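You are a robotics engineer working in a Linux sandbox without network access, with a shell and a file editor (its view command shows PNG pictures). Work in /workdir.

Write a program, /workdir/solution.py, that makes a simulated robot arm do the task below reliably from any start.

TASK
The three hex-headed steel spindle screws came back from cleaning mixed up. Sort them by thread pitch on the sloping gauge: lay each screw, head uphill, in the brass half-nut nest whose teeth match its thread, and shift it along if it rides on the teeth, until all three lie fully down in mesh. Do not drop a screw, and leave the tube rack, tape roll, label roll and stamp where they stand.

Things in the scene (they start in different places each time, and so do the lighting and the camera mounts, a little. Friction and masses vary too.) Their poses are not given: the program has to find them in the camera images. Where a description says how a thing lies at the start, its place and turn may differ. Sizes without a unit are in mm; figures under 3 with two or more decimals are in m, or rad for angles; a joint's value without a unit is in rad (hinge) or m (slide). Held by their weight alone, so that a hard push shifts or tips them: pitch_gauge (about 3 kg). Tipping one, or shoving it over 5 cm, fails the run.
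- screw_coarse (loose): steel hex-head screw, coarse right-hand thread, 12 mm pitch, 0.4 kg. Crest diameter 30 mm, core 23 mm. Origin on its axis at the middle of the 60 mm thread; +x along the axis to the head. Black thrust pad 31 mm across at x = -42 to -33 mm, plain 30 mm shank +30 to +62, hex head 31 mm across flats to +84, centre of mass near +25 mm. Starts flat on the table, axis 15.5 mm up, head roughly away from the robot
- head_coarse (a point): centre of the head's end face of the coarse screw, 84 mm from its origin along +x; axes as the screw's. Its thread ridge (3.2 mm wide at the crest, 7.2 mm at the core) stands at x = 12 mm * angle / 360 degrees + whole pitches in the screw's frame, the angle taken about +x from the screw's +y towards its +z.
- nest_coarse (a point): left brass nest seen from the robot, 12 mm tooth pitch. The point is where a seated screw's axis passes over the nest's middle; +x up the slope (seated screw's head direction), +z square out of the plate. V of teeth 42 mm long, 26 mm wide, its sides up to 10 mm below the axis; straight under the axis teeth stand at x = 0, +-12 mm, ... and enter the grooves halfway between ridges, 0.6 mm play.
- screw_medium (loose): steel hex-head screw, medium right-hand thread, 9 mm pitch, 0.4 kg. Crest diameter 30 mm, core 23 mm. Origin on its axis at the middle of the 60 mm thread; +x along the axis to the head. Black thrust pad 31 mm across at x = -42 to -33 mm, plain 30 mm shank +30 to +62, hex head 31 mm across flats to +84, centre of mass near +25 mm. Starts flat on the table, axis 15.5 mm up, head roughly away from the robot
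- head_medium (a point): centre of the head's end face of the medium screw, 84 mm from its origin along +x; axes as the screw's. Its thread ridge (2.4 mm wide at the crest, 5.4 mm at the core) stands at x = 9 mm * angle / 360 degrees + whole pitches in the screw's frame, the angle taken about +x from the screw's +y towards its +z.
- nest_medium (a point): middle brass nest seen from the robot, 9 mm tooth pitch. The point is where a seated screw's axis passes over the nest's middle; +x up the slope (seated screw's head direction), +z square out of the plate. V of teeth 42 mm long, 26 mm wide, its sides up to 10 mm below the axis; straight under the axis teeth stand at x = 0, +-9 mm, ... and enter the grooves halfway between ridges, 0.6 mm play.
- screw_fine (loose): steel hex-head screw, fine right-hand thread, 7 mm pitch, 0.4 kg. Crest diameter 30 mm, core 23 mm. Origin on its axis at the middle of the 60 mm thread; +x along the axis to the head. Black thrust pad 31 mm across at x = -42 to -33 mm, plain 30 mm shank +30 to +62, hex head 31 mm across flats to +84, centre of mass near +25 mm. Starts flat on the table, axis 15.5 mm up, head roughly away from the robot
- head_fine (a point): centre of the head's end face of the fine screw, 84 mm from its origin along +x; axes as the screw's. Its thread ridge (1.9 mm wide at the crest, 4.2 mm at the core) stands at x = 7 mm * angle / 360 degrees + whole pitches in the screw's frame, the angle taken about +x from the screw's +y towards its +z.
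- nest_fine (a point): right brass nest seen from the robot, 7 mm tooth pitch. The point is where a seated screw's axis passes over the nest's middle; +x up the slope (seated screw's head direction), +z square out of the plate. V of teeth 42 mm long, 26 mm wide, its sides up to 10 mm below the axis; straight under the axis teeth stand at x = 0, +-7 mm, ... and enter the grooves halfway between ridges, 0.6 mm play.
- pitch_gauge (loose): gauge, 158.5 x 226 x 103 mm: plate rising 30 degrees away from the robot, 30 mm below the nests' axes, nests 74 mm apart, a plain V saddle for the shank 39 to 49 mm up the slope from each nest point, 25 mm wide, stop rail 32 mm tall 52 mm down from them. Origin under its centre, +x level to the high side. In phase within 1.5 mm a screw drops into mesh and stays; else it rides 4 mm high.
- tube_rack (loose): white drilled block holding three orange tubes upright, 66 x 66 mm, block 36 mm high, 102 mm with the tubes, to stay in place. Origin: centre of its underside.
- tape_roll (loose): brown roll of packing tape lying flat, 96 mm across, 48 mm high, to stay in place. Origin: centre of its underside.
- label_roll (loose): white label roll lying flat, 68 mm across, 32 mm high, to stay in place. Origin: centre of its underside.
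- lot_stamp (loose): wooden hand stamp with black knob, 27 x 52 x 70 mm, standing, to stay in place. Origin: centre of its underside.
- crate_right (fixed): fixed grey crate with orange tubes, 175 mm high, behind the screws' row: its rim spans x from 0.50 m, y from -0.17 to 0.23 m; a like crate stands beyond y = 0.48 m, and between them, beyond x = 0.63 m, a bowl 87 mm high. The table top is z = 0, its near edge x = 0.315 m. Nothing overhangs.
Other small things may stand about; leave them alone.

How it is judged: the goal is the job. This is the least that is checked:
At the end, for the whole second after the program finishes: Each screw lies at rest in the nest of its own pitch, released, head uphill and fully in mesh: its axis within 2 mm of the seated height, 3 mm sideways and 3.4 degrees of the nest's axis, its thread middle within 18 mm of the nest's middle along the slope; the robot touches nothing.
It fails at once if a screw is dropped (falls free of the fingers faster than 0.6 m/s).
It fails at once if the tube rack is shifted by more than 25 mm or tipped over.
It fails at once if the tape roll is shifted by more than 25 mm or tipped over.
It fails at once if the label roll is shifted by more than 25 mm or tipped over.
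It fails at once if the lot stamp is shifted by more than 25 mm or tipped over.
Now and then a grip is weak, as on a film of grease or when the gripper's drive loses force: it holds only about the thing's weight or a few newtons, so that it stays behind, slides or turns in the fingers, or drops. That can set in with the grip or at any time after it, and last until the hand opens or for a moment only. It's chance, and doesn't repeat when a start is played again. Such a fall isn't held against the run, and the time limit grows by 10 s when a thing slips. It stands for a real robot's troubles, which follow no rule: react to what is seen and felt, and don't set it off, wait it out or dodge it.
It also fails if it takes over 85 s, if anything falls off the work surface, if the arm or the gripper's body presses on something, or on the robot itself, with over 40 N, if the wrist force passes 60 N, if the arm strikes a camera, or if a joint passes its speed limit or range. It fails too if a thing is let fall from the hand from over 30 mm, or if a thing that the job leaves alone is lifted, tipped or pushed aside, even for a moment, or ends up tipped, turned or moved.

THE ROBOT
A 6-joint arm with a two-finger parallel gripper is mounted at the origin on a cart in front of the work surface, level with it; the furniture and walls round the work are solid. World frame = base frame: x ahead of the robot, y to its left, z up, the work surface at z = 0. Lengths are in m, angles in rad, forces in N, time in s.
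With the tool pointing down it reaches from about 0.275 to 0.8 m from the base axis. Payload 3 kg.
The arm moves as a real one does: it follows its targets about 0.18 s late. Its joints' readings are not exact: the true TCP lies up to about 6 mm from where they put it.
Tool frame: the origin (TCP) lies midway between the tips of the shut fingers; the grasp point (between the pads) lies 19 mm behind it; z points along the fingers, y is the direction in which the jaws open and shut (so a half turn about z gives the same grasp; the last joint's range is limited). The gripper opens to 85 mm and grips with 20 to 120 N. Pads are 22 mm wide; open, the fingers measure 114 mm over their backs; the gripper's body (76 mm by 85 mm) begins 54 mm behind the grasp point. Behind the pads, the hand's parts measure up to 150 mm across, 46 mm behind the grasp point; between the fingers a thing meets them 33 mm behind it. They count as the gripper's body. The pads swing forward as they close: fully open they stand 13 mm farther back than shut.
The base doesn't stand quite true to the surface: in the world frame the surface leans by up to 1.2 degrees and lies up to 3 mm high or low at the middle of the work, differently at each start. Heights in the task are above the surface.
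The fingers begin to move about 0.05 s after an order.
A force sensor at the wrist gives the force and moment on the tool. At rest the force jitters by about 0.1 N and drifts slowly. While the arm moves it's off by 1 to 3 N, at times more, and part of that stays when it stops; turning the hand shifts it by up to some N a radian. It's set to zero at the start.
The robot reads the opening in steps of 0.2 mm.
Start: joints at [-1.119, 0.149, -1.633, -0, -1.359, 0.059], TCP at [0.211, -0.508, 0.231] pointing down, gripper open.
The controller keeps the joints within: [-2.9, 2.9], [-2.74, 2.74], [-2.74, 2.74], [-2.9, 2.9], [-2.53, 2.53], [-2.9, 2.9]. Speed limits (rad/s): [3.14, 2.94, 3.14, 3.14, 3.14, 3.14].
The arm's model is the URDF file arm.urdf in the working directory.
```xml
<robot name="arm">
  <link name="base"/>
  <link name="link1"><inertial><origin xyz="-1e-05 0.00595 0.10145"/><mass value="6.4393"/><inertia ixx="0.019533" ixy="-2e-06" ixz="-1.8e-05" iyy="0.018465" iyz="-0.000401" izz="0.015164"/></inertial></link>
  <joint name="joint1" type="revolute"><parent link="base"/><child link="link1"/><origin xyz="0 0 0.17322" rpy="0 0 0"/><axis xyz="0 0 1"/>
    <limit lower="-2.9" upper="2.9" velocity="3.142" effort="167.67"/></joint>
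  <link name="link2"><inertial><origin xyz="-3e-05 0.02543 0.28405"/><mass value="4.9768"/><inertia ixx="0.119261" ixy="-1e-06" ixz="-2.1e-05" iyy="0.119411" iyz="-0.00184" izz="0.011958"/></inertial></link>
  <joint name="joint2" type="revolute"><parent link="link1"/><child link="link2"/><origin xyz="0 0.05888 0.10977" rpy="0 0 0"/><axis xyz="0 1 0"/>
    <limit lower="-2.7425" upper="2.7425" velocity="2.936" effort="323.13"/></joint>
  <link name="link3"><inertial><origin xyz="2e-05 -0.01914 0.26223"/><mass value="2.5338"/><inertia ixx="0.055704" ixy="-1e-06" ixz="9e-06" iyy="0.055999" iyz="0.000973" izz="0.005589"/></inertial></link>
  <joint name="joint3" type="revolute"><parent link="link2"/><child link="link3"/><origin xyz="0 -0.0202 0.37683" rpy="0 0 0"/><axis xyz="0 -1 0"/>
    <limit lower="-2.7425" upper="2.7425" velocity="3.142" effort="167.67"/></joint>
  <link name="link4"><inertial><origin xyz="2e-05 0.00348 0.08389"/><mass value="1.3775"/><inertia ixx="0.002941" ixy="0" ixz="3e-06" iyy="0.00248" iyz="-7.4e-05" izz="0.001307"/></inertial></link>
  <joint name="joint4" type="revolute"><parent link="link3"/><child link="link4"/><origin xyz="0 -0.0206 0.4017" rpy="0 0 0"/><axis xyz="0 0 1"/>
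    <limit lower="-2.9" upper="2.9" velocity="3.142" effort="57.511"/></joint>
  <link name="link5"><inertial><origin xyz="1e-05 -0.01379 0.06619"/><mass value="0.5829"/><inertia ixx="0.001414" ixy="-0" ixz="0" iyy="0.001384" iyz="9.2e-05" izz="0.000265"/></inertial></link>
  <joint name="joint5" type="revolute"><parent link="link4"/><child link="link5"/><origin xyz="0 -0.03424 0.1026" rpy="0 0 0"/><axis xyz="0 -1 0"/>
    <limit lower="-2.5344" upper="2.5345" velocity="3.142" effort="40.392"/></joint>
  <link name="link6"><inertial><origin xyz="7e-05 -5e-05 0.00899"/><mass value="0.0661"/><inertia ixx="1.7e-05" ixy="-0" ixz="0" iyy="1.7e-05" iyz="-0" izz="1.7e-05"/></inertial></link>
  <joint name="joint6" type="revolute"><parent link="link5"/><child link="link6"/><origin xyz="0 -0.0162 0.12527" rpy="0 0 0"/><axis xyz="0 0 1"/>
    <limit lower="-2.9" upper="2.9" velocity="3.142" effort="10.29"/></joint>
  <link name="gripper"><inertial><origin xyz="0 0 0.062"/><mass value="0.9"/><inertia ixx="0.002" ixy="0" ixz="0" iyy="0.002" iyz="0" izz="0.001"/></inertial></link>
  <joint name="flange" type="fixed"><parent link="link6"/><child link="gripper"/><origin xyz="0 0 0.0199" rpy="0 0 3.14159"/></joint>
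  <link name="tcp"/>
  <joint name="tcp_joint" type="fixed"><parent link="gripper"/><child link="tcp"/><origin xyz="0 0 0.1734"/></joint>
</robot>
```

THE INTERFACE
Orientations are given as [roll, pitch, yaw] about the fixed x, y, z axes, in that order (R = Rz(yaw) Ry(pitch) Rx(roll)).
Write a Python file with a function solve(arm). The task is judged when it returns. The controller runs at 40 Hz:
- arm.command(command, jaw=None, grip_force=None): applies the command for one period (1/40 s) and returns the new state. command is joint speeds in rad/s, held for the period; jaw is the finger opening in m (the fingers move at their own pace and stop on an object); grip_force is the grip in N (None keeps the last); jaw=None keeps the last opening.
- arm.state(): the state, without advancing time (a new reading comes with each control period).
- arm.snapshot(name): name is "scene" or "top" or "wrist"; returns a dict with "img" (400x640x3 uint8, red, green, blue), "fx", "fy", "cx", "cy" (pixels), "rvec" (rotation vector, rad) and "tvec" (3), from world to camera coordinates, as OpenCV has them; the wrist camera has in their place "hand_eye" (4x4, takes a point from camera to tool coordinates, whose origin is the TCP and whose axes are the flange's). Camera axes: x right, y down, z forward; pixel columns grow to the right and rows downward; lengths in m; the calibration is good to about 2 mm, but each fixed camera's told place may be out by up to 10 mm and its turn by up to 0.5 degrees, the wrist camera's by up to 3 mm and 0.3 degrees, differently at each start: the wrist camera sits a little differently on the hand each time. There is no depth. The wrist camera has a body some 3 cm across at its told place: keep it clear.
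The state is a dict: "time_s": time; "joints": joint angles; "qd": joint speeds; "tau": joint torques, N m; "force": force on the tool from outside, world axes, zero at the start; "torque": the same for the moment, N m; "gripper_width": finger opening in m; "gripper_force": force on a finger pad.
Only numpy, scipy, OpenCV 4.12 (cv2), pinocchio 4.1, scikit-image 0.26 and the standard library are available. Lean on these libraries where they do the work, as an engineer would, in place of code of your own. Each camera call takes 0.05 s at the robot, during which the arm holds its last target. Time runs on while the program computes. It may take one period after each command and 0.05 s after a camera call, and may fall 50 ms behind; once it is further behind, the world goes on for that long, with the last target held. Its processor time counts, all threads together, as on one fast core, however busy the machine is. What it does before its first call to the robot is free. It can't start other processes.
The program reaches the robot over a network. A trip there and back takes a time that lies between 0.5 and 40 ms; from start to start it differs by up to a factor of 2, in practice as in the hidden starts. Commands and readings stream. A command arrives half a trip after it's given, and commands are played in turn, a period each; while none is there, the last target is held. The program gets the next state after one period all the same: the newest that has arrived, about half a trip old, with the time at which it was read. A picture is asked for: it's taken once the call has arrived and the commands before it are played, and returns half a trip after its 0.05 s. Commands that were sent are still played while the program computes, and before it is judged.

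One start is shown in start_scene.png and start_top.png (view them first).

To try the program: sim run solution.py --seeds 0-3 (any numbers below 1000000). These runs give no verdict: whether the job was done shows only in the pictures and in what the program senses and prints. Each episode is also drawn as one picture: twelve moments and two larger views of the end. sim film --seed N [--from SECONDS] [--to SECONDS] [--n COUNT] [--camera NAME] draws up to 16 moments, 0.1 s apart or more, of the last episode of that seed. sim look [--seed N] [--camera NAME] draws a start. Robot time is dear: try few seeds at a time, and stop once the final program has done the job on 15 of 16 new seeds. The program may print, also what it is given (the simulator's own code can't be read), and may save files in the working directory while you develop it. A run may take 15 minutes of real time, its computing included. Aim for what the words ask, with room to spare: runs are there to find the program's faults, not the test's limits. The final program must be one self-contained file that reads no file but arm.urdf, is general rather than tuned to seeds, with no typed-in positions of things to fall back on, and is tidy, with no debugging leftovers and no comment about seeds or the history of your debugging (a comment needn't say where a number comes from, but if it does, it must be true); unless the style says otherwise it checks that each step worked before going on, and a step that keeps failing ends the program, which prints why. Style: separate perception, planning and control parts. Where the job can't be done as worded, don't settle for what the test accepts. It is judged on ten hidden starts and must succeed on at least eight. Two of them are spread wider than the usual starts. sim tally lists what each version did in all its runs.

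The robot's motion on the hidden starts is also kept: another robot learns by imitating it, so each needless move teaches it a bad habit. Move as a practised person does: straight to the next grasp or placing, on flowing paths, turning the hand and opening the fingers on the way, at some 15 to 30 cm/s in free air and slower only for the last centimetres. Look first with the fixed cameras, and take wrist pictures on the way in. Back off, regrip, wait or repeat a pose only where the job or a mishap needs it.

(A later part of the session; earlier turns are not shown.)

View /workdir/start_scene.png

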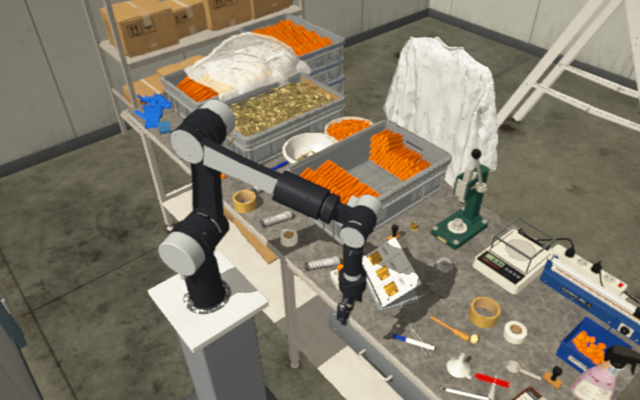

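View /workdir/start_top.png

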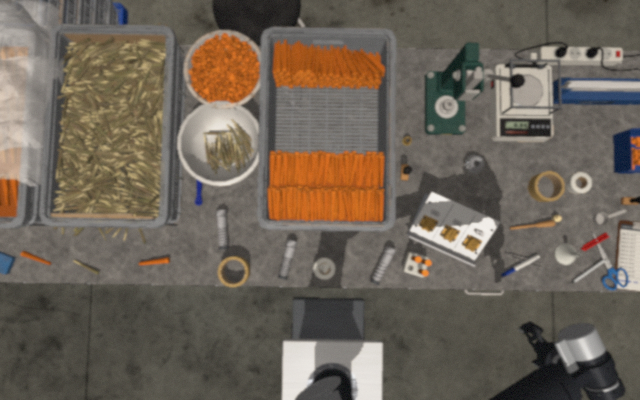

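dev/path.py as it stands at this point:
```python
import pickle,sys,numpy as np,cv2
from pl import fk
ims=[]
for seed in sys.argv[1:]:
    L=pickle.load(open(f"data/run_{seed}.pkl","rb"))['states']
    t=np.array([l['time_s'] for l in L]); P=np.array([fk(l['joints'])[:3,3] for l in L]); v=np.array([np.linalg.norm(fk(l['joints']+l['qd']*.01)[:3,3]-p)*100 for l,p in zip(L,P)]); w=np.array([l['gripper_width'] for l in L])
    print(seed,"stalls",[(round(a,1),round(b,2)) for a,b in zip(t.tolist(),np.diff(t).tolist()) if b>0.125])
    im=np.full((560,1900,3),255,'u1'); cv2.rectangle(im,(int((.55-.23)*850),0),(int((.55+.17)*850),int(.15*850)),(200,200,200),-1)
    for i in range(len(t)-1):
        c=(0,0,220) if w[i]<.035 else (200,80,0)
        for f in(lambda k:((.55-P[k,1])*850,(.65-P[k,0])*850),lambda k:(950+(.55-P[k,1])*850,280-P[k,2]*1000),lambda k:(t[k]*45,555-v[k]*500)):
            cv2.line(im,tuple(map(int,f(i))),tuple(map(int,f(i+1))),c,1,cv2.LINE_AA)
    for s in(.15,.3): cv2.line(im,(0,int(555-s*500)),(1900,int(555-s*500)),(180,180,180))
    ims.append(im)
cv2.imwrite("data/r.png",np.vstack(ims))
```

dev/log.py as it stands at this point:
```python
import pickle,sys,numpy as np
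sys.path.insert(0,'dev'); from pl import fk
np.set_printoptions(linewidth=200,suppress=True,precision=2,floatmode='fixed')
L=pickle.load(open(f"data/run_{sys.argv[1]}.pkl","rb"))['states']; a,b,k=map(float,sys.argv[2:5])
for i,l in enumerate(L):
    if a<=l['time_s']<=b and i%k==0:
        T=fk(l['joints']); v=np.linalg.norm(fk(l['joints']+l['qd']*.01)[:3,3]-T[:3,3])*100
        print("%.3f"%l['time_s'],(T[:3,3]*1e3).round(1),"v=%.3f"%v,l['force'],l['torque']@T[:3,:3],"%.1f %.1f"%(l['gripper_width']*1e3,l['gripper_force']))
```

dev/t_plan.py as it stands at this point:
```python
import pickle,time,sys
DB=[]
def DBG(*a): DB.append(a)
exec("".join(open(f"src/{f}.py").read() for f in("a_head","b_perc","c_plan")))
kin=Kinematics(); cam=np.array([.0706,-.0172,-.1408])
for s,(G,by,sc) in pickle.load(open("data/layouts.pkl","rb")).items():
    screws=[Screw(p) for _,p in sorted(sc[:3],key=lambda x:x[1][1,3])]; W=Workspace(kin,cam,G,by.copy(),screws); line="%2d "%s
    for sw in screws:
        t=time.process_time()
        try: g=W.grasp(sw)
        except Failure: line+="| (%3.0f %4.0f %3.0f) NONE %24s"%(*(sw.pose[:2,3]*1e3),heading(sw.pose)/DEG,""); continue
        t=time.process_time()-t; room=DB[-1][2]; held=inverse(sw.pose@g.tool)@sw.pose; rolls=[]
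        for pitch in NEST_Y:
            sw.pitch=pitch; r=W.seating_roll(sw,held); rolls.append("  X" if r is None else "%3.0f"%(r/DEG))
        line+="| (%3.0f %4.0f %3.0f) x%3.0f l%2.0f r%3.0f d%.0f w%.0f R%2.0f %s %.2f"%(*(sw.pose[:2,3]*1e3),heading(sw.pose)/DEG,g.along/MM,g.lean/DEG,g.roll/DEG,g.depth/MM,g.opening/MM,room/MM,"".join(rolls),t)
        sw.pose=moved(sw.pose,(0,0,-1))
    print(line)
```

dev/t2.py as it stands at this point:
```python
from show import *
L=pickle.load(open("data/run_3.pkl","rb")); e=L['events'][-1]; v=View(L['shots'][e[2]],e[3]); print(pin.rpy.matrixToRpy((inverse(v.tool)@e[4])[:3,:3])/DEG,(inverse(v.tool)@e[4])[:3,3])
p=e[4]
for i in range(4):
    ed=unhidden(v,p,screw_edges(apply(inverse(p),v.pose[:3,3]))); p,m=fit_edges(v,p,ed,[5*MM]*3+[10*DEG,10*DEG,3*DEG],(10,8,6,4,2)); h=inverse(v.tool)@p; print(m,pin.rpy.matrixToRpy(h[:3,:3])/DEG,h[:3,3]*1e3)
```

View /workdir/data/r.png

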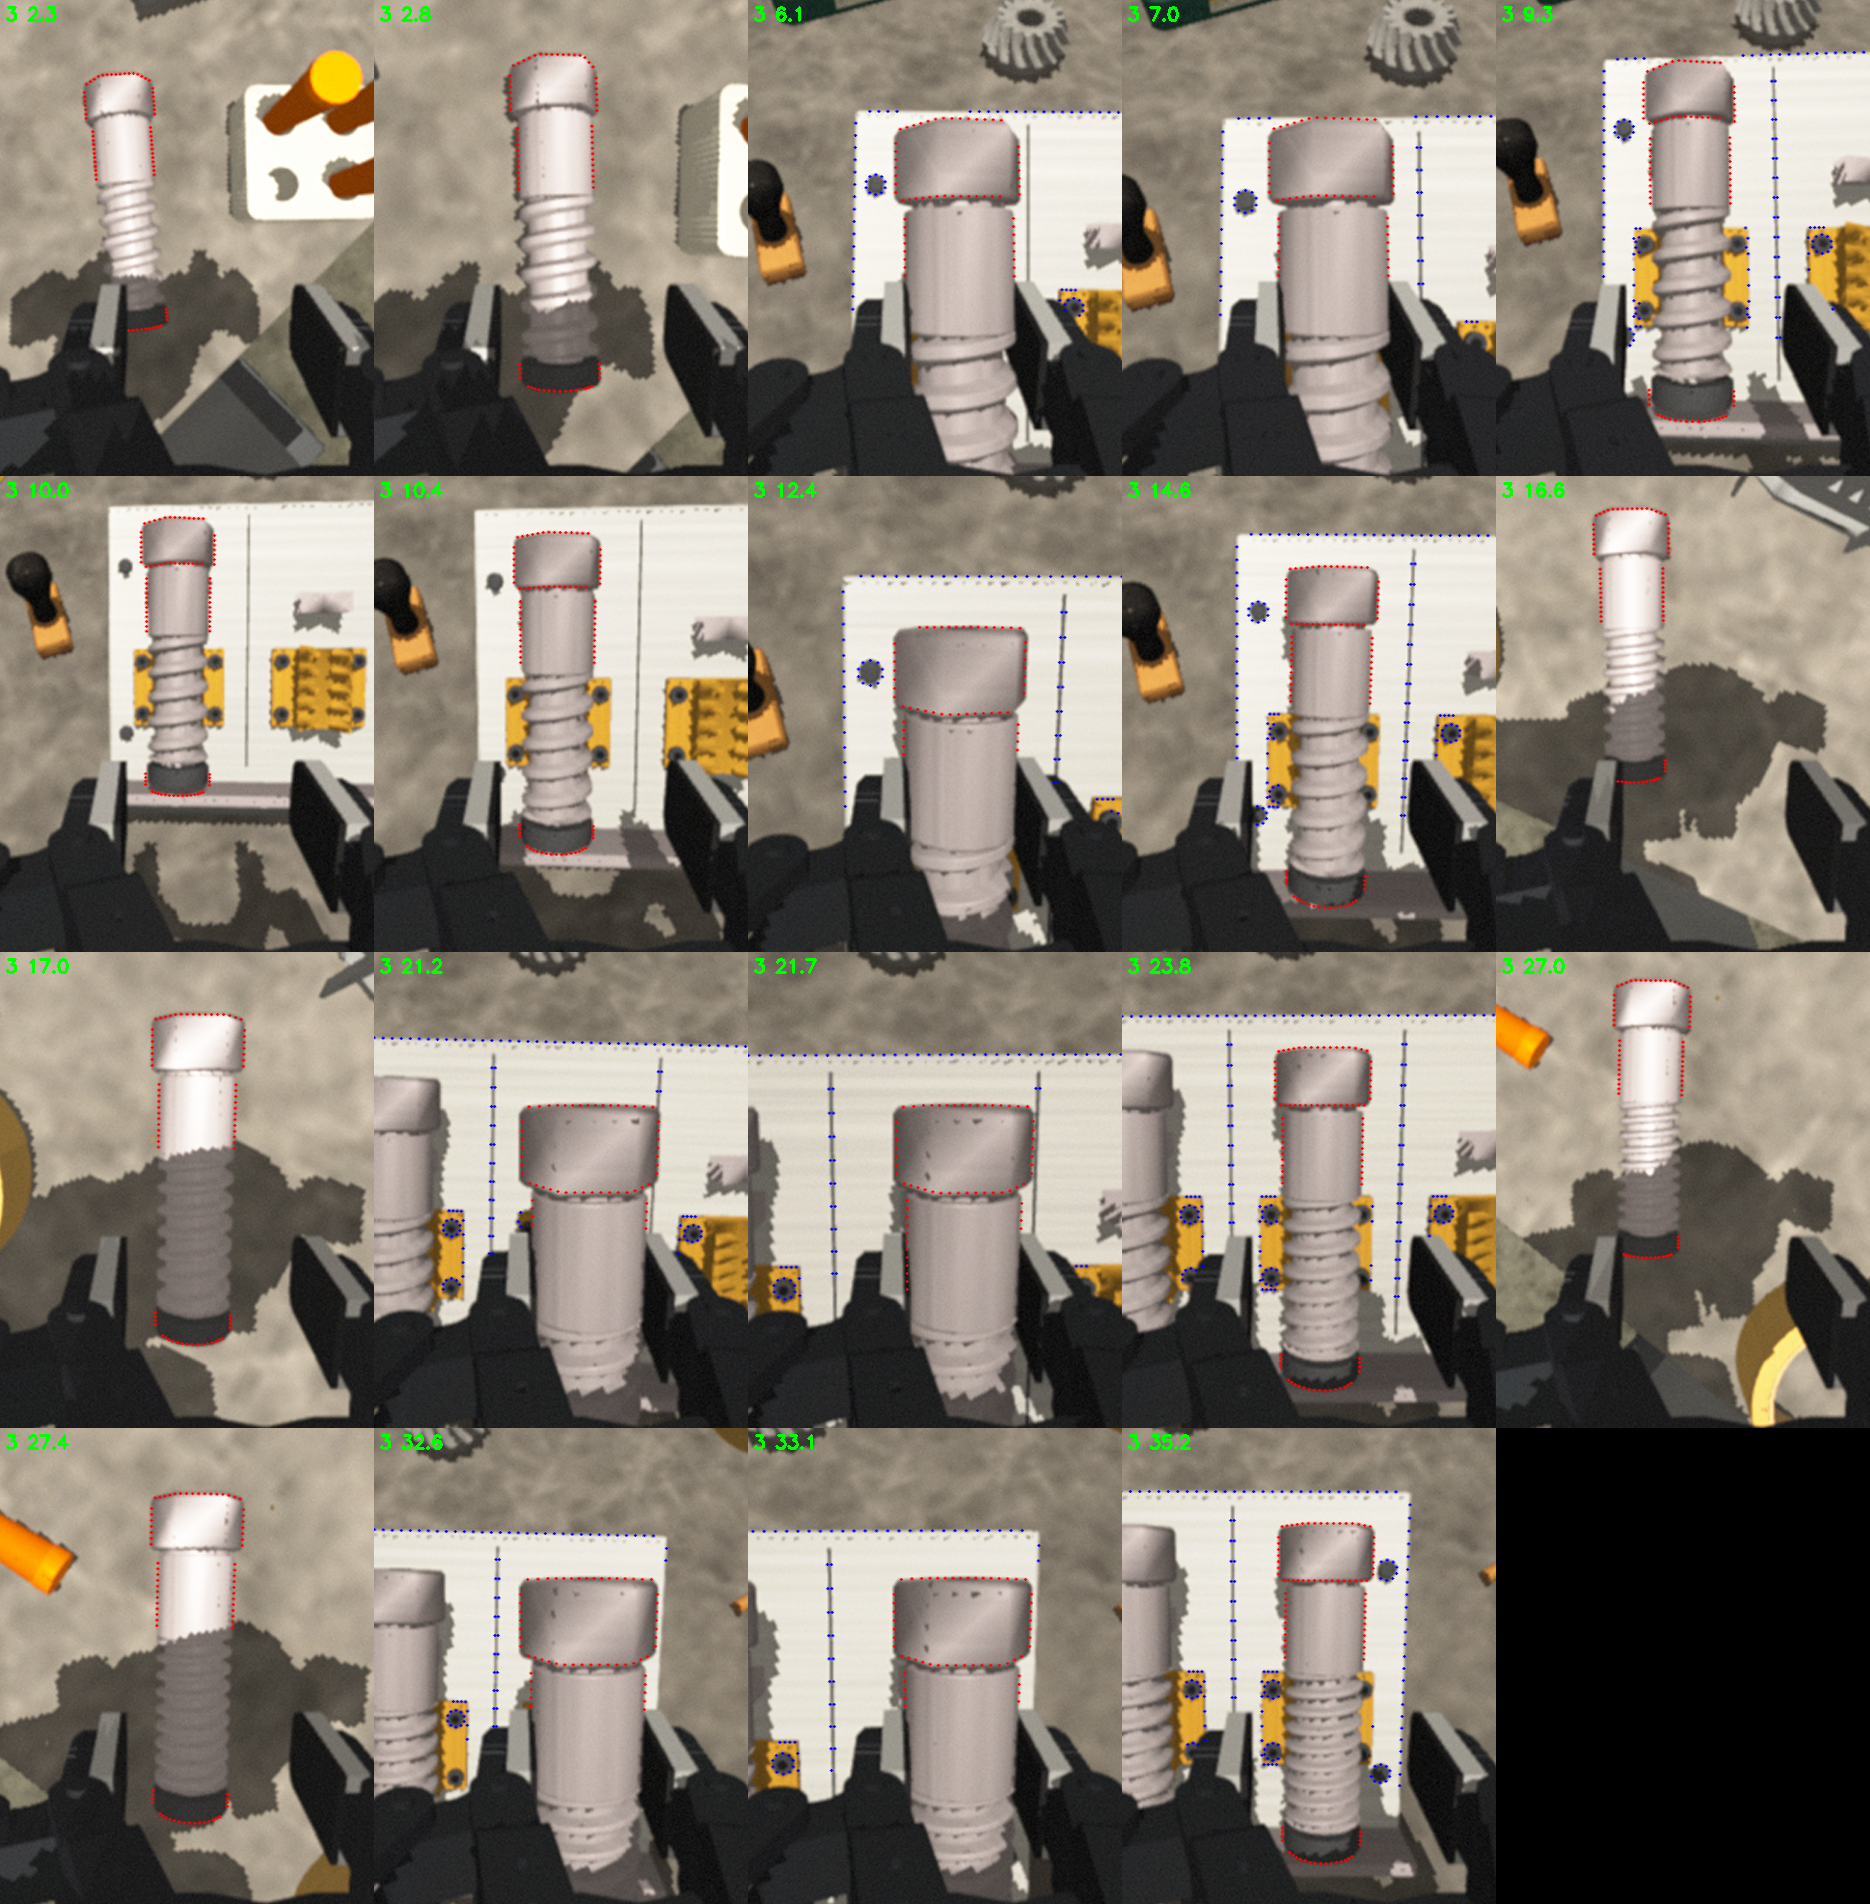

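```bash
cd /workdir; cat > dev/prof.py <<'E'
import pickle,time,sys
DB=[]
def DBG(*a): pass
exec("".join(open(f"src/{f}.py").read() for f in("a_head","b_perc","c_plan","d_ctrl")))
L=pickle.load(open("data/run_3.pkl","rb")); E=L['events']
def T(n,f):
    t=time.process_time(); r=f(); a=time.process_time()-t; t=time.process_time(); r=f(); print("%-14s %.1f  %.1f ms"%(n,a*1e3,(time.process_time()-t)*1e3)); return r
e=E[0]; s=L['shots'][e[2]]; v=T("view",lambda:View(s,e[3],s['w']))
g=[e[4]@offset(.004,.005,z*MM,yaw=y*DEG) for y in range(-9,10,3) for z in(-6,6)]
T("first",lambda:locate_screw(v,g,BLUER,FROM_THE_TOP,40)); T("waves",lambda:thread_waves(v,e[4])); T("near",lambda:locate_screw(v,[e[4]],BLUER,SEEN_BEFORE))
e=E[2]; s=L['shots'][e[2]]; v=View(s,e[3],s['w'])
T("hold",lambda:locate_screw(v,[e[4]],UNLIKE,IN_THE_HAND,12,least=.7))
T("rough",lambda:locate_gauge(v,E[3][4]@offset(.005,.005,.004),[e[4]],True))
T("fine",lambda:locate_gauge(v,E[3][4],[e[4]]))
T("hidden",lambda:v.hidden(apply(E[3][4],GAUGE_EDGES[:,:3]),[e[4]]))
T("edges",lambda:screw_edges(np.array([.05,.02,.2]),UNLIKE))
sv=T("survey",lambda:Survey(View(L['shots'][1]))); G=T("g",sv.gauge); by=T("by",lambda:sv.bystanders(G)); T("sc",lambda:sv.screws(G,by,63*DEG))
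S=L['states']; t=np.array([s['time_s'] for s in S]); print(t[0],[(round(a,2),round(b,3)) for a,b in zip(t.tolist(),np.diff(t).tolist()) if b>0.06])
E
python dev/prof.py
```

```text
view           14.0  10.1 ms
first          44.5  43.3 ms
waves          2.2  1.6 ms
near           11.1  10.8 ms
hold           24.2  26.0 ms
rough          60.0  58.0 ms
fine           8.0  7.6 ms
hidden         0.8  0.5 ms
edges          1.2  1.0 ms
survey         16.2  24.0 ms
g              96.1  96.7 ms
by             149.6  148.6 ms
sc             204.6  201.8 ms
0.4167 [(2.27, 0.158), (2.8, 0.092), (6.14, 0.583), (6.97, 0.092), (9.34, 0.083), (10.0, 0.092), (10.37, 0.092), (12.41, 0.092), (14.6, 0.092), (16.64, 0.092), (17.03, 0.092), (21.23, 0.092), (21.72, 0.092), (23.83, 0.092), (27.02, 0.092), (27.39, 0.083), (32.65, 0.092), (33.12, 0.083), (35.17, 0.092)]
```

```bash
cd /workdir; sed -i 's/sw.pitch=pitch; r=W.seating_roll(sw,held)/sw.pitch=pitch; sw.held=held; r=W.seating_roll(sw)/' dev/t_plan.py; python dev/t_plan.py
```

```bash
cd /workdir; python dev/path.py 3; python dev/log.py 3 3.6 8.8 3
```

```text
 0 | (460 -185 -42) x-14 l12 r  8 d8 w46 R16   0 -8  8 0.14| (403  132   0) x 30 l16 r  0 d9 w46 R14  -4 -8  8 0.03| (415  460   7) x 30 l20 r  0 d9 w46 R15   0 -4  8 0.06
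 1 | (387 -169  -7) x 30 l12 r -4 d9 w46 R17   0  0  0 0.02| (391  211  21) x 36 l 8 r  0 d9 w46 R24   0  0  0 0.01| (535  276   0) x 36 l 3 r-20 d5 w40 R15   0  0  0 0.08
 2 | (425 -177 -28) x 36 l 8 r  0 d9 w46 R 9  -4  4  4 0.05| (389  160 -14) x 30 l12 r  0 d9 w46 R16  -4  8  4 0.02| (448  242  21) x 30 l16 r -4 d9 w46 R12  -4 -8  4 0.05
 3 | (405 -157 -42) x 30 l20 r -4 d8 w46 R12   4  0  0 0.08| (407  194  28) x 30 l 8 r  0 d9 w46 R13   4  0  0 0.02| (393  451  42) x 36 l 8 r  0 d9 w46 R32   4  0  0 0.01
 4 | (405 -172 -28) x 36 l 8 r  4 d9 w46 R12   0 -4  4 0.02| (389  178 -21) x 36 l12 r  4 d9 w46 R15  -4 -8  8 0.01| (387  432   0) x 36 l 8 r  0 d9 w46 R20   0 -4  4 0.01
 5 | (403 -121  14) x 36 l16 r  0 d9 w46 R15  -4  8  4 0.02| (402  128 -14) x 30 l16 r  8 d7 w46 R16  12  8  4 0.05| (507  272   0) x 36 l 3 r-20 d5 w40 R11   0  0  0 0.08
 6 | (389 -147  28) x 36 l 8 r  0 d9 w46 R21   4  0  0 0.01| (387  172  14) x 36 l12 r  0 d9 w46 R20   8  4  0 0.01| (511  372   0) x 36 l 8 r  0 d9 w46 R39   4  0  0 0.01
 7 | (406  -57   7) x 30 l16 r -4 d9 w46 R15  12 -8  4 0.04| (389  209  -7) x 36 l12 r  8 d8 w46 R14  12  8  4 0.02| (527  322  14) x 36 l 8 r  0 d9 w46 R21   0  4  4 0.01
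 8 | (386 -148 -28) x 36 l 8 r  4 d9 w46 R15   4  0  0 0.01| (403  104   0) x 30 l16 r  0 d9 w46 R14   4  0  0 0.03| (485  416   7) x 36 l 8 r 12 d7 w46 R13   4  0  0 0.04
 9 | (388  -39   7) x 36 l12 r  0 d9 w46 R16   4  0  0 0.01| (390  181  -7) x 30 l12 r  0 d9 w46 R16   4  0  0 0.02| (426  432  42) x 36 l12 r -8 d8 w46 R20   4  0  0 0.02
10 | (380 -141   7) x 36 l 8 r -4 d9 w46 R15  -4  4  0 0.01| (450  235  35) x 30 l20 r -8 d7 w46 R 8  -4 -8  4 0.09| (484  376  35) x 36 l 8 r  0 d9 w46 R21  -4  4  0 0.01
11 | (400 -155 -28) x 30 l16 r  0 d9 w46 R17  -4 -8  8 0.04| (380  222   7) x 42 l12 r 12 d7 w40 R13  -4 -8  4 0.06| (430  442  -7) x 36 l 8 r  4 d9 w46 R22   0 -4  4 0.01
12 | (382  -82 -14) x 36 l12 r  0 d9 w46 R17  17 -8  4 0.01| (490  272   7) x 36 l 8 r-20 d4 w40 R12  17 -4  4 0.09| (536  354 -14) x 36 l 8 r  0 d9 w46 R38  12 -4  4 0.01
13 | (376 -156  -7) x 36 l12 r  0 d9 w46 R18  -4  8  4 0.01| (385  155  35) x 36 l 8 r  0 d9 w46 R33   0  4  0 0.01| (506  365 -14) x 36 l 8 r  0 d9 w46 R43   0  4  0 0.01
14 | (381 -184 -49) x 36 l 8 r  0 d9 w46 R41   0  0  0 0.01| (389  114  14) x 36 l12 r  0 d9 w46 R18   0  0  0 0.01| (490  331 -21) x 36 l 8 r  0 d9 w46 R24   0  0  0 0.01
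15 | (378 -119  14) x 36 l 8 r  0 d9 w46 R17   0 -4  4 0.01| (406  132 -35) x 30 l12 r  8 d8 w46 R16   0 -8  8 0.02| (458  404  21) x 36 l 8 r  4 d9 w46 R19   0 -4  4 0.01
16 | (396 -106   7) x 30 l12 r -4 d9 w46 R15  -8  4  4 0.02| (419  168  49) x 36 l 8 r -8 d9 w46 R14   4  4  0 0.01| (528  293  -7) x 36 l12 r-12 d7 w46 R13  -8  4  0 0.05
17 | (374 -117 -21) x 36 l 8 r  0 d9 w46 R17   4  0  0 0.01| (402   76 -35) x 36 l16 r  0 d9 w40 R11   8  4  4 0.07| (483  286  -7) x 36 l 8 r-16 d5 w46 R13   4  0  0 0.06
18 | (398  -90   7) x 36 l16 r  0 d9 w46 R16  -4 -8  8 0.02| (379  186 -21) x 36 l 8 r  4 d9 w46 R16   0 -4  4 0.01| (520  303  35) x 36 l 8 r -4 d9 w46 R19   0 -4  4 0.01
19 | (380 -177 -35) x 30 l12 r -8 d8 w46 R14   0 -8  8 0.03| (386  164 -14) x 36 l12 r  4 d9 w46 R16   0 -8  8 0.01| (395  437  14) x 36 l12 r -4 d9 w46 R15   0 -8  8 0.01
20 | (393  -84 -28) x 36 l12 r  4 d9 w46 R14   4  0  0 0.01| (397  180   7) x 30 l12 r -4 d9 w46 R14   4  4  0 0.02| (532  265  28) x 42 l 3 r-16 d6 w46 R11   0  0  0 0.07
21 | (407 -172  -7) x 30 l16 r  8 d7 w46 R15  -4 -8  8 0.05| (400   87 -14) x 30 l16 r  0 d9 w46 R15  -4 -8  8 0.03| (553  271 -14) x-14 l 8 r-20 d4 w40 R14  12 -8  4 0.16
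22 | (377 -116  -7) x 36 l12 r  0 d9 w46 R23   4  0  0 0.01| (425  237  35) x 36 l16 r  8 d7 w46 R11   4  0  0 0.07| (405  441  -7) x 36 l 8 r  4 d9 w46 R24   0  0  0 0.01
23 | (411 -196   0) x 42 l 3 r 12 d8 w46 R15   0  0  0 0.04| (396  120  14) x 36 l12 r -4 d9 w46 R14  -4 -8  4 0.01| (493  333  -7) x 36 l 8 r  0 d9 w46 R31   0 -4  4 0.01
24 | (386 -225   7) x 36 l 8 r  0 d9 w46 R19   4  0  0 0.01| (406  127 -14) x 30 l16 r  4 d9 w40 R12   8  4  0 0.07| (437  438 -21) x 30 l12 r  4 d9 w46 R17   4  4  0 0.02
25 | (373 -100  21) x 36 l 8 r  0 d9 w46 R30   4  0  0 0.01| (399   26  14) x 30 l12 r -4 d9 w46 R17   8  4  0 0.02| (464  325   7) x 36 l 8 r  0 d9 w46 R30   4  0  0 0.01
26 | (433 -161 -42) x 30 l16 r  8 d7 w46 R16   4  0  0 0.05| (404   56   7) x 30 l16 r  0 d9 w46 R16   4  0  0 0.03| (448  343  14) x 36 l 8 r  0 d9 w46 R41   0  0  0 0.01
27 | (405  -13 -21) x 30 l16 r  4 d9 w46 R14  -8  8  4 0.04| (375  204 -14) x 36 l 8 r  4 d9 w46 R16  -4  4  0 0.01| (489  411 -14) x 36 l 8 r  8 d9 w46 R17  -4  4  0 0.01
28 | (401 -213  28) x 36 l12 r  0 d9 w46 R17   0 -4  8 0.01| (405  149   7) x 30 l16 r  0 d9 w46 R15   0 -4  8 0.03| (472  328  -7) x 36 l 8 r  0 d9 w46 R25   0 -4  4 0.01
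29 | (395  -76   0) x 36 l16 r  0 d9 w46 R16  -8  8  4 0.02| (379  129   7) x 36 l 8 r  0 d9 w46 R15  -4  4  0 0.01| (530  273  -7) x 30 l 8 r-20 d4 w40 R 8  -4  4  0 0.12
30 | (398 -154  21) x 36 l12 r -4 d9 w46 R18   4  0  0 0.01| (404   88   7) x 30 l16 r  0 d9 w46 R16   4  0  0 0.03| (477  354 -21) x 36 l 8 r  0 d9 w46 R47   4  0  0 0.01
31 | (453 -183 -28) x 42 l 3 r 20 d4 w46 R 7   0  0  0 0.12| (422   73  35) x 36 l12 r -8 d8 w46 R15   8  4  0 0.01| (491  369 -14) x 36 l 8 r  0 d9 w46 R41   4  0  0 0.01
32 | (393 -167 -21) x 36 l12 r  4 d9 w46 R15  -8  4  4 0.01| (411   60   0) x 30 l20 r  0 d9 w46 R17  -8  4  0 0.05| (423  457   7) x 36 l 8 r 16 d5 w46 R16  -4  4  0 0.05
33 | (370 -126   7) x 36 l 8 r  0 d9 w46 R24  -4  4  0 0.01| (401  179 -28) x 30 l12 r  8 d8 w46 R16  -8  8  4 0.02| (420  287   7) x 36 l 8 r  4 d9 w46 R15  -4  4  0 0.01
34 | (377 -176  28) x 36 l 8 r  0 d9 w46 R33   4  0  0 0.01| (477  243  14) x-14 l12 r  0 d9 w46 R17   4-17  0 0.10| (439  411  14) x 36 l 8 r  4 d9 w46 R21   4  0  0 0.01
35 | (409  -95 -35) x 30 l16 r  4 d9 w46 R16   0  0  0 0.03| (398  113 -28) x 30 l12 r  4 d9 w46 R15   0  0  0 0.02| (418  398  14) x 36 l 8 r  0 d9 w46 R26   0  0  0 0.01
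36 | (387 -136   0) x 36 l12 r  0 d9 w46 R14   8  4  0 0.01| (407  170  21) x 30 l12 r -4 d9 w46 R15   8  4  0 0.02| (555  312 -14) x 36 l 8 r -8 d9 w46 R18   4  0  0 0.01
37 | (399 -197 -14) x 36 l 8 r  0 d9 w46 R14   0  0  0 0.01| (383  152   0) x 36 l12 r  0 d9 w46 R18   4  0  0 0.01| (484  348  28) x 36 l 8 r  0 d9 w46 R48   0  0  0 0.01
38 | (405 -170 -35) x 36 l 8 r  0 d9 w46 R18   0  0  0 0.01| (406  108   7) x 30 l16 r -4 d9 w46 R16   4  0  0 0.03| (487  235   7) x-14 l16 r -4 d9 w46 R15   4 23  0 0.11
39 | (409 -216  -7) x 36 l 8 r  0 d9 w46 R19  -4  4  0 0.01| (402   67 -42) x 36 l12 r  4 d9 w40 R14  -8  4  4 0.03| (544  287  -7) x 36 l 8 r-16 d5 w46 R14  -4  4  0 0.05
```

```text
3 stalls [(2.3, 0.16), (6.1, 0.58)]
3.617 [ 423.70 -166.70    2.90] v=0.049 [-0.57 -0.15 -1.21] [ 0.09 -0.24 -0.00] 46.0 0.0
3.692 [ 424.80 -168.30    0.40] v=0.036 [-0.57 -0.13 -0.89] [ 0.09 -0.24  0.01] 46.0 0.0
3.767 [ 425.60 -169.40   -1.30] v=0.020 [-0.06  0.31 -0.68] [ 0.08 -0.23 -0.01] 46.0 0.0
3.842 [ 425.90 -169.90   -2.10] v=0.008 [-0.54  0.13 -0.81] [ 0.08 -0.24 -0.00] 44.6 0.0
3.917 [ 426.20 -170.10   -2.20] v=0.003 [-0.46  0.29 -0.81] [ 0.08 -0.23  0.00] 34.0 0.0
3.992 [ 426.70 -170.20   -1.90] v=0.011 [-2.67  0.73  2.37] [-0.18 -0.38  0.00] 27.7 58.7
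4.067 [ 426.80 -170.30   -1.90] v=0.000 [-0.28  0.12 -1.54] [ 0.08 -0.28 -0.00] 27.5 59.1
4.142 [ 426.80 -170.30   -1.90] v=0.000 [-0.34  0.18 -1.42] [ 0.08 -0.28 -0.01] 27.5 59.1
4.217 [ 426.80 -170.30   -1.90] v=0.000 [-0.35  0.17 -1.60] [ 0.08 -0.28 -0.01] 27.5 59.1
4.292 [ 427.20 -170.40   -0.20] v=0.053 [ 0.48 -0.61 -6.84] [ 0.21 -0.48 -0.01] 27.5 59.4
4.367 [ 424.80 -168.80    5.60] v=0.121 [ 0.25 -1.18 -6.19] [ 0.21 -0.45 -0.00] 27.5 59.4
4.442 [ 420.30 -164.70   14.80] v=0.171 [-0.47 -0.21 -6.17] [ 0.22 -0.53 -0.00] 27.5 59.4
4.517 [ 415.90 -159.50   27.40] v=0.209 [-0.62  0.54 -6.67] [ 0.23 -0.57 -0.01] 27.5 59.4
4.592 [ 412.30 -155.00   43.00] v=0.231 [-0.02  0.36 -5.92] [ 0.24 -0.62 -0.00] 27.5 59.4
4.667 [ 410.40 -152.40   60.60] v=0.246 [-0.44  0.73 -5.99] [ 0.25 -0.64 -0.01] 27.5 59.4
4.742 [ 410.60 -152.30   79.40] v=0.247 [-0.21 -0.01 -5.38] [ 0.17 -0.51 -0.00] 27.5 59.4
4.817 [ 411.60 -153.00   96.80] v=0.220 [-0.68  1.64 -5.64] [ 0.29 -0.62 -0.00] 27.5 59.4
4.892 [ 412.90 -156.70  112.80] v=0.228 [-1.23  1.66 -6.12] [ 0.19 -0.72 -0.00] 27.5 59.4
4.967 [ 416.10 -162.60  128.60] v=0.215 [ 0.35  0.79 -4.89] [ 0.29 -0.54 -0.01] 27.5 59.4
5.042 [ 418.60 -170.60  141.30] v=0.215 [-1.35  0.64 -5.25] [ 0.09 -0.81 -0.00] 27.5 59.5
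5.117 [ 425.90 -180.00  150.80] v=0.190 [ 0.45  0.17 -3.83] [ 0.16 -0.65 -0.00] 27.5 59.5
5.192 [ 433.50 -191.20  153.10] v=0.190 [-0.85  0.86 -3.76] [ 0.12 -0.78 -0.01] 27.5 59.5
5.267 [ 442.40 -203.90  153.20] v=0.224 [-0.59  0.08 -6.47] [ 0.03 -0.95 -0.01] 27.5 59.5
5.342 [ 453.30 -217.00  153.00] v=0.227 [-0.58 -0.14 -5.31] [ 0.02 -0.89 -0.01] 27.5 59.5
5.417 [ 461.90 -228.70  149.00] v=0.184 [ 0.65 -0.22 -4.41] [ 0.01 -0.79  0.00] 27.5 59.5
5.492 [ 467.20 -238.30  143.00] v=0.153 [-0.40 -0.51 -7.20] [-0.05 -1.10 -0.01] 27.5 59.5
5.567 [ 473.10 -246.80  140.50] v=0.136 [-0.04 -0.19 -5.93] [-0.06 -1.07 -0.01] 27.5 59.5
5.642 [ 478.90 -254.10  139.80] v=0.114 [-0.15 -0.60 -5.54] [-0.06 -1.06  0.00] 27.5 59.5
5.717 [ 483.70 -260.00  139.00] v=0.093 [-0.39  0.46 -5.09] [-0.06 -1.08 -0.01] 27.5 59.5
5.792 [ 487.80 -264.80  137.60] v=0.083 [-0.22 -0.12 -5.95] [-0.06 -1.11 -0.01] 27.5 59.5
5.867 [ 491.70 -269.00  135.90] v=0.081 [-0.51  0.74 -5.97] [-0.03 -1.17 -0.00] 27.5 59.5
5.942 [ 495.90 -273.70  134.20] v=0.094 [-0.17  0.60 -5.68] [-0.03 -1.16 -0.00] 27.5 59.5
6.017 [ 500.20 -279.20  132.20] v=0.095 [-0.74 -0.27 -5.49] [-0.10 -1.12 -0.01] 27.5 59.5
6.092 [ 504.70 -283.20  128.30] v=0.103 [-0.86 -0.02 -5.20] [-0.06 -1.16 -0.00] 27.5 59.5
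6.725 [ 522.00 -295.50  107.80] v=0.003 [-0.38  0.35 -5.37] [-0.07 -1.20 -0.01] 27.5 59.5
6.800 [ 522.20 -295.60  107.50] v=0.012 [-1.20  0.03 -5.50] [-0.10 -1.22 -0.01] 27.5 59.5
6.875 [ 524.30 -295.20  106.90] v=0.046 [-0.94  0.04 -5.51] [-0.09 -1.20 -0.00] 27.5 59.6
6.950 [ 527.90 -295.00  104.90] v=0.059 [-0.58  0.13 -5.66] [-0.09 -1.17  0.00] 27.5 59.5
7.092 [ 533.20 -295.50   98.50] v=0.050 [ 0.28 -0.19 -5.96] [-0.11 -1.21 -0.00] 27.5 59.5
7.167 [ 534.50 -295.70   95.80] v=0.033 [-0.57 -0.14 -6.10] [-0.12 -1.23 -0.00] 27.5 59.5
7.242 [ 535.90 -295.90   94.00] v=0.030 [-0.07 -0.10 -6.04] [-0.11 -1.22  0.01] 27.5 59.5
7.317 [ 537.50 -296.30   92.50] v=0.030 [-0.83  0.02 -5.92] [-0.11 -1.20  0.01] 27.5 59.5
7.392 [ 538.90 -296.70   90.90] v=0.028 [-0.70 -0.08 -5.88] [-0.13 -1.19 -0.00] 27.5 59.5
7.467 [ 539.70 -297.00   89.10] v=0.024 [-0.46  0.06 -5.88] [-0.12 -1.21 -0.00] 27.5 59.5
7.542 [ 540.30 -297.20   87.60] v=0.020 [-0.20  0.03 -5.76] [-0.12 -1.21 -0.00] 27.5 59.5
7.617 [ 540.80 -297.40   86.30] v=0.015 [-0.45 -0.07 -5.75] [-0.12 -1.21  0.00] 27.5 59.5
7.692 [ 541.30 -297.70   85.40] v=0.013 [-0.40  0.02 -5.74] [-0.11 -1.21  0.01] 27.5 59.5
7.767 [ 541.70 -297.90   84.70] v=0.011 [-0.51  0.00 -5.86] [-0.12 -1.21 -0.00] 27.5 59.5
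7.842 [ 542.10 -298.00   84.10] v=0.009 [-0.50 -0.10 -5.82] [-0.12 -1.21  0.01] 27.5 59.5
7.917 [ 542.40 -298.20   83.60] v=0.008 [-0.50 -0.17 -5.72] [-0.13 -1.21  0.00] 27.5 59.5
7.992 [ 542.70 -298.30   83.10] v=0.008 [-0.67  0.13 -5.74] [-0.12 -1.21  0.00] 27.5 59.5
8.067 [ 542.90 -298.40   82.50] v=0.008 [-0.44 -0.05 -5.57] [-0.13 -1.20  0.01] 27.5 59.5
8.142 [ 543.20 -298.50   82.00] v=0.008 [-0.67 -0.15 -5.71] [-0.13 -1.20 -0.00] 27.5 59.5
8.217 [ 543.60 -298.70   81.60] v=0.008 [-0.45 -0.62 -5.32] [-0.17 -1.07  0.01] 27.5 59.6
8.292 [ 543.90 -298.90   81.20] v=0.008 [-0.04 -0.90 -4.39] [-0.22 -0.92 -0.00] 27.5 59.6
8.367 [ 544.30 -299.10   80.80] v=0.007 [ 0.13 -1.64 -3.42] [-0.27 -0.75 -0.01] 27.5 59.6
8.442 [ 544.60 -299.30   80.50] v=0.007 [ 0.63 -1.93 -2.29] [-0.31 -0.50 -0.01] 27.5 59.6
8.517 [ 544.90 -299.50   80.20] v=0.006 [-10.38   2.02   9.56] [-0.21 -0.11  0.04] 27.5 61.4
8.592 [ 545.10 -299.60   80.20] v=0.000 [-8.43  1.28  7.39] [-0.28 -0.19  0.05] 27.5 61.1
8.667 [ 545.10 -299.50   80.20] v=0.002 [-0.83  0.05 -0.75] [-0.06 -0.53 -0.01] 36.0 0.0
8.742 [ 545.10 -299.50   80.20] v=0.001 [-0.70  0.22 -0.90] [-0.07 -0.52 -0.01] 43.8 0.0
```

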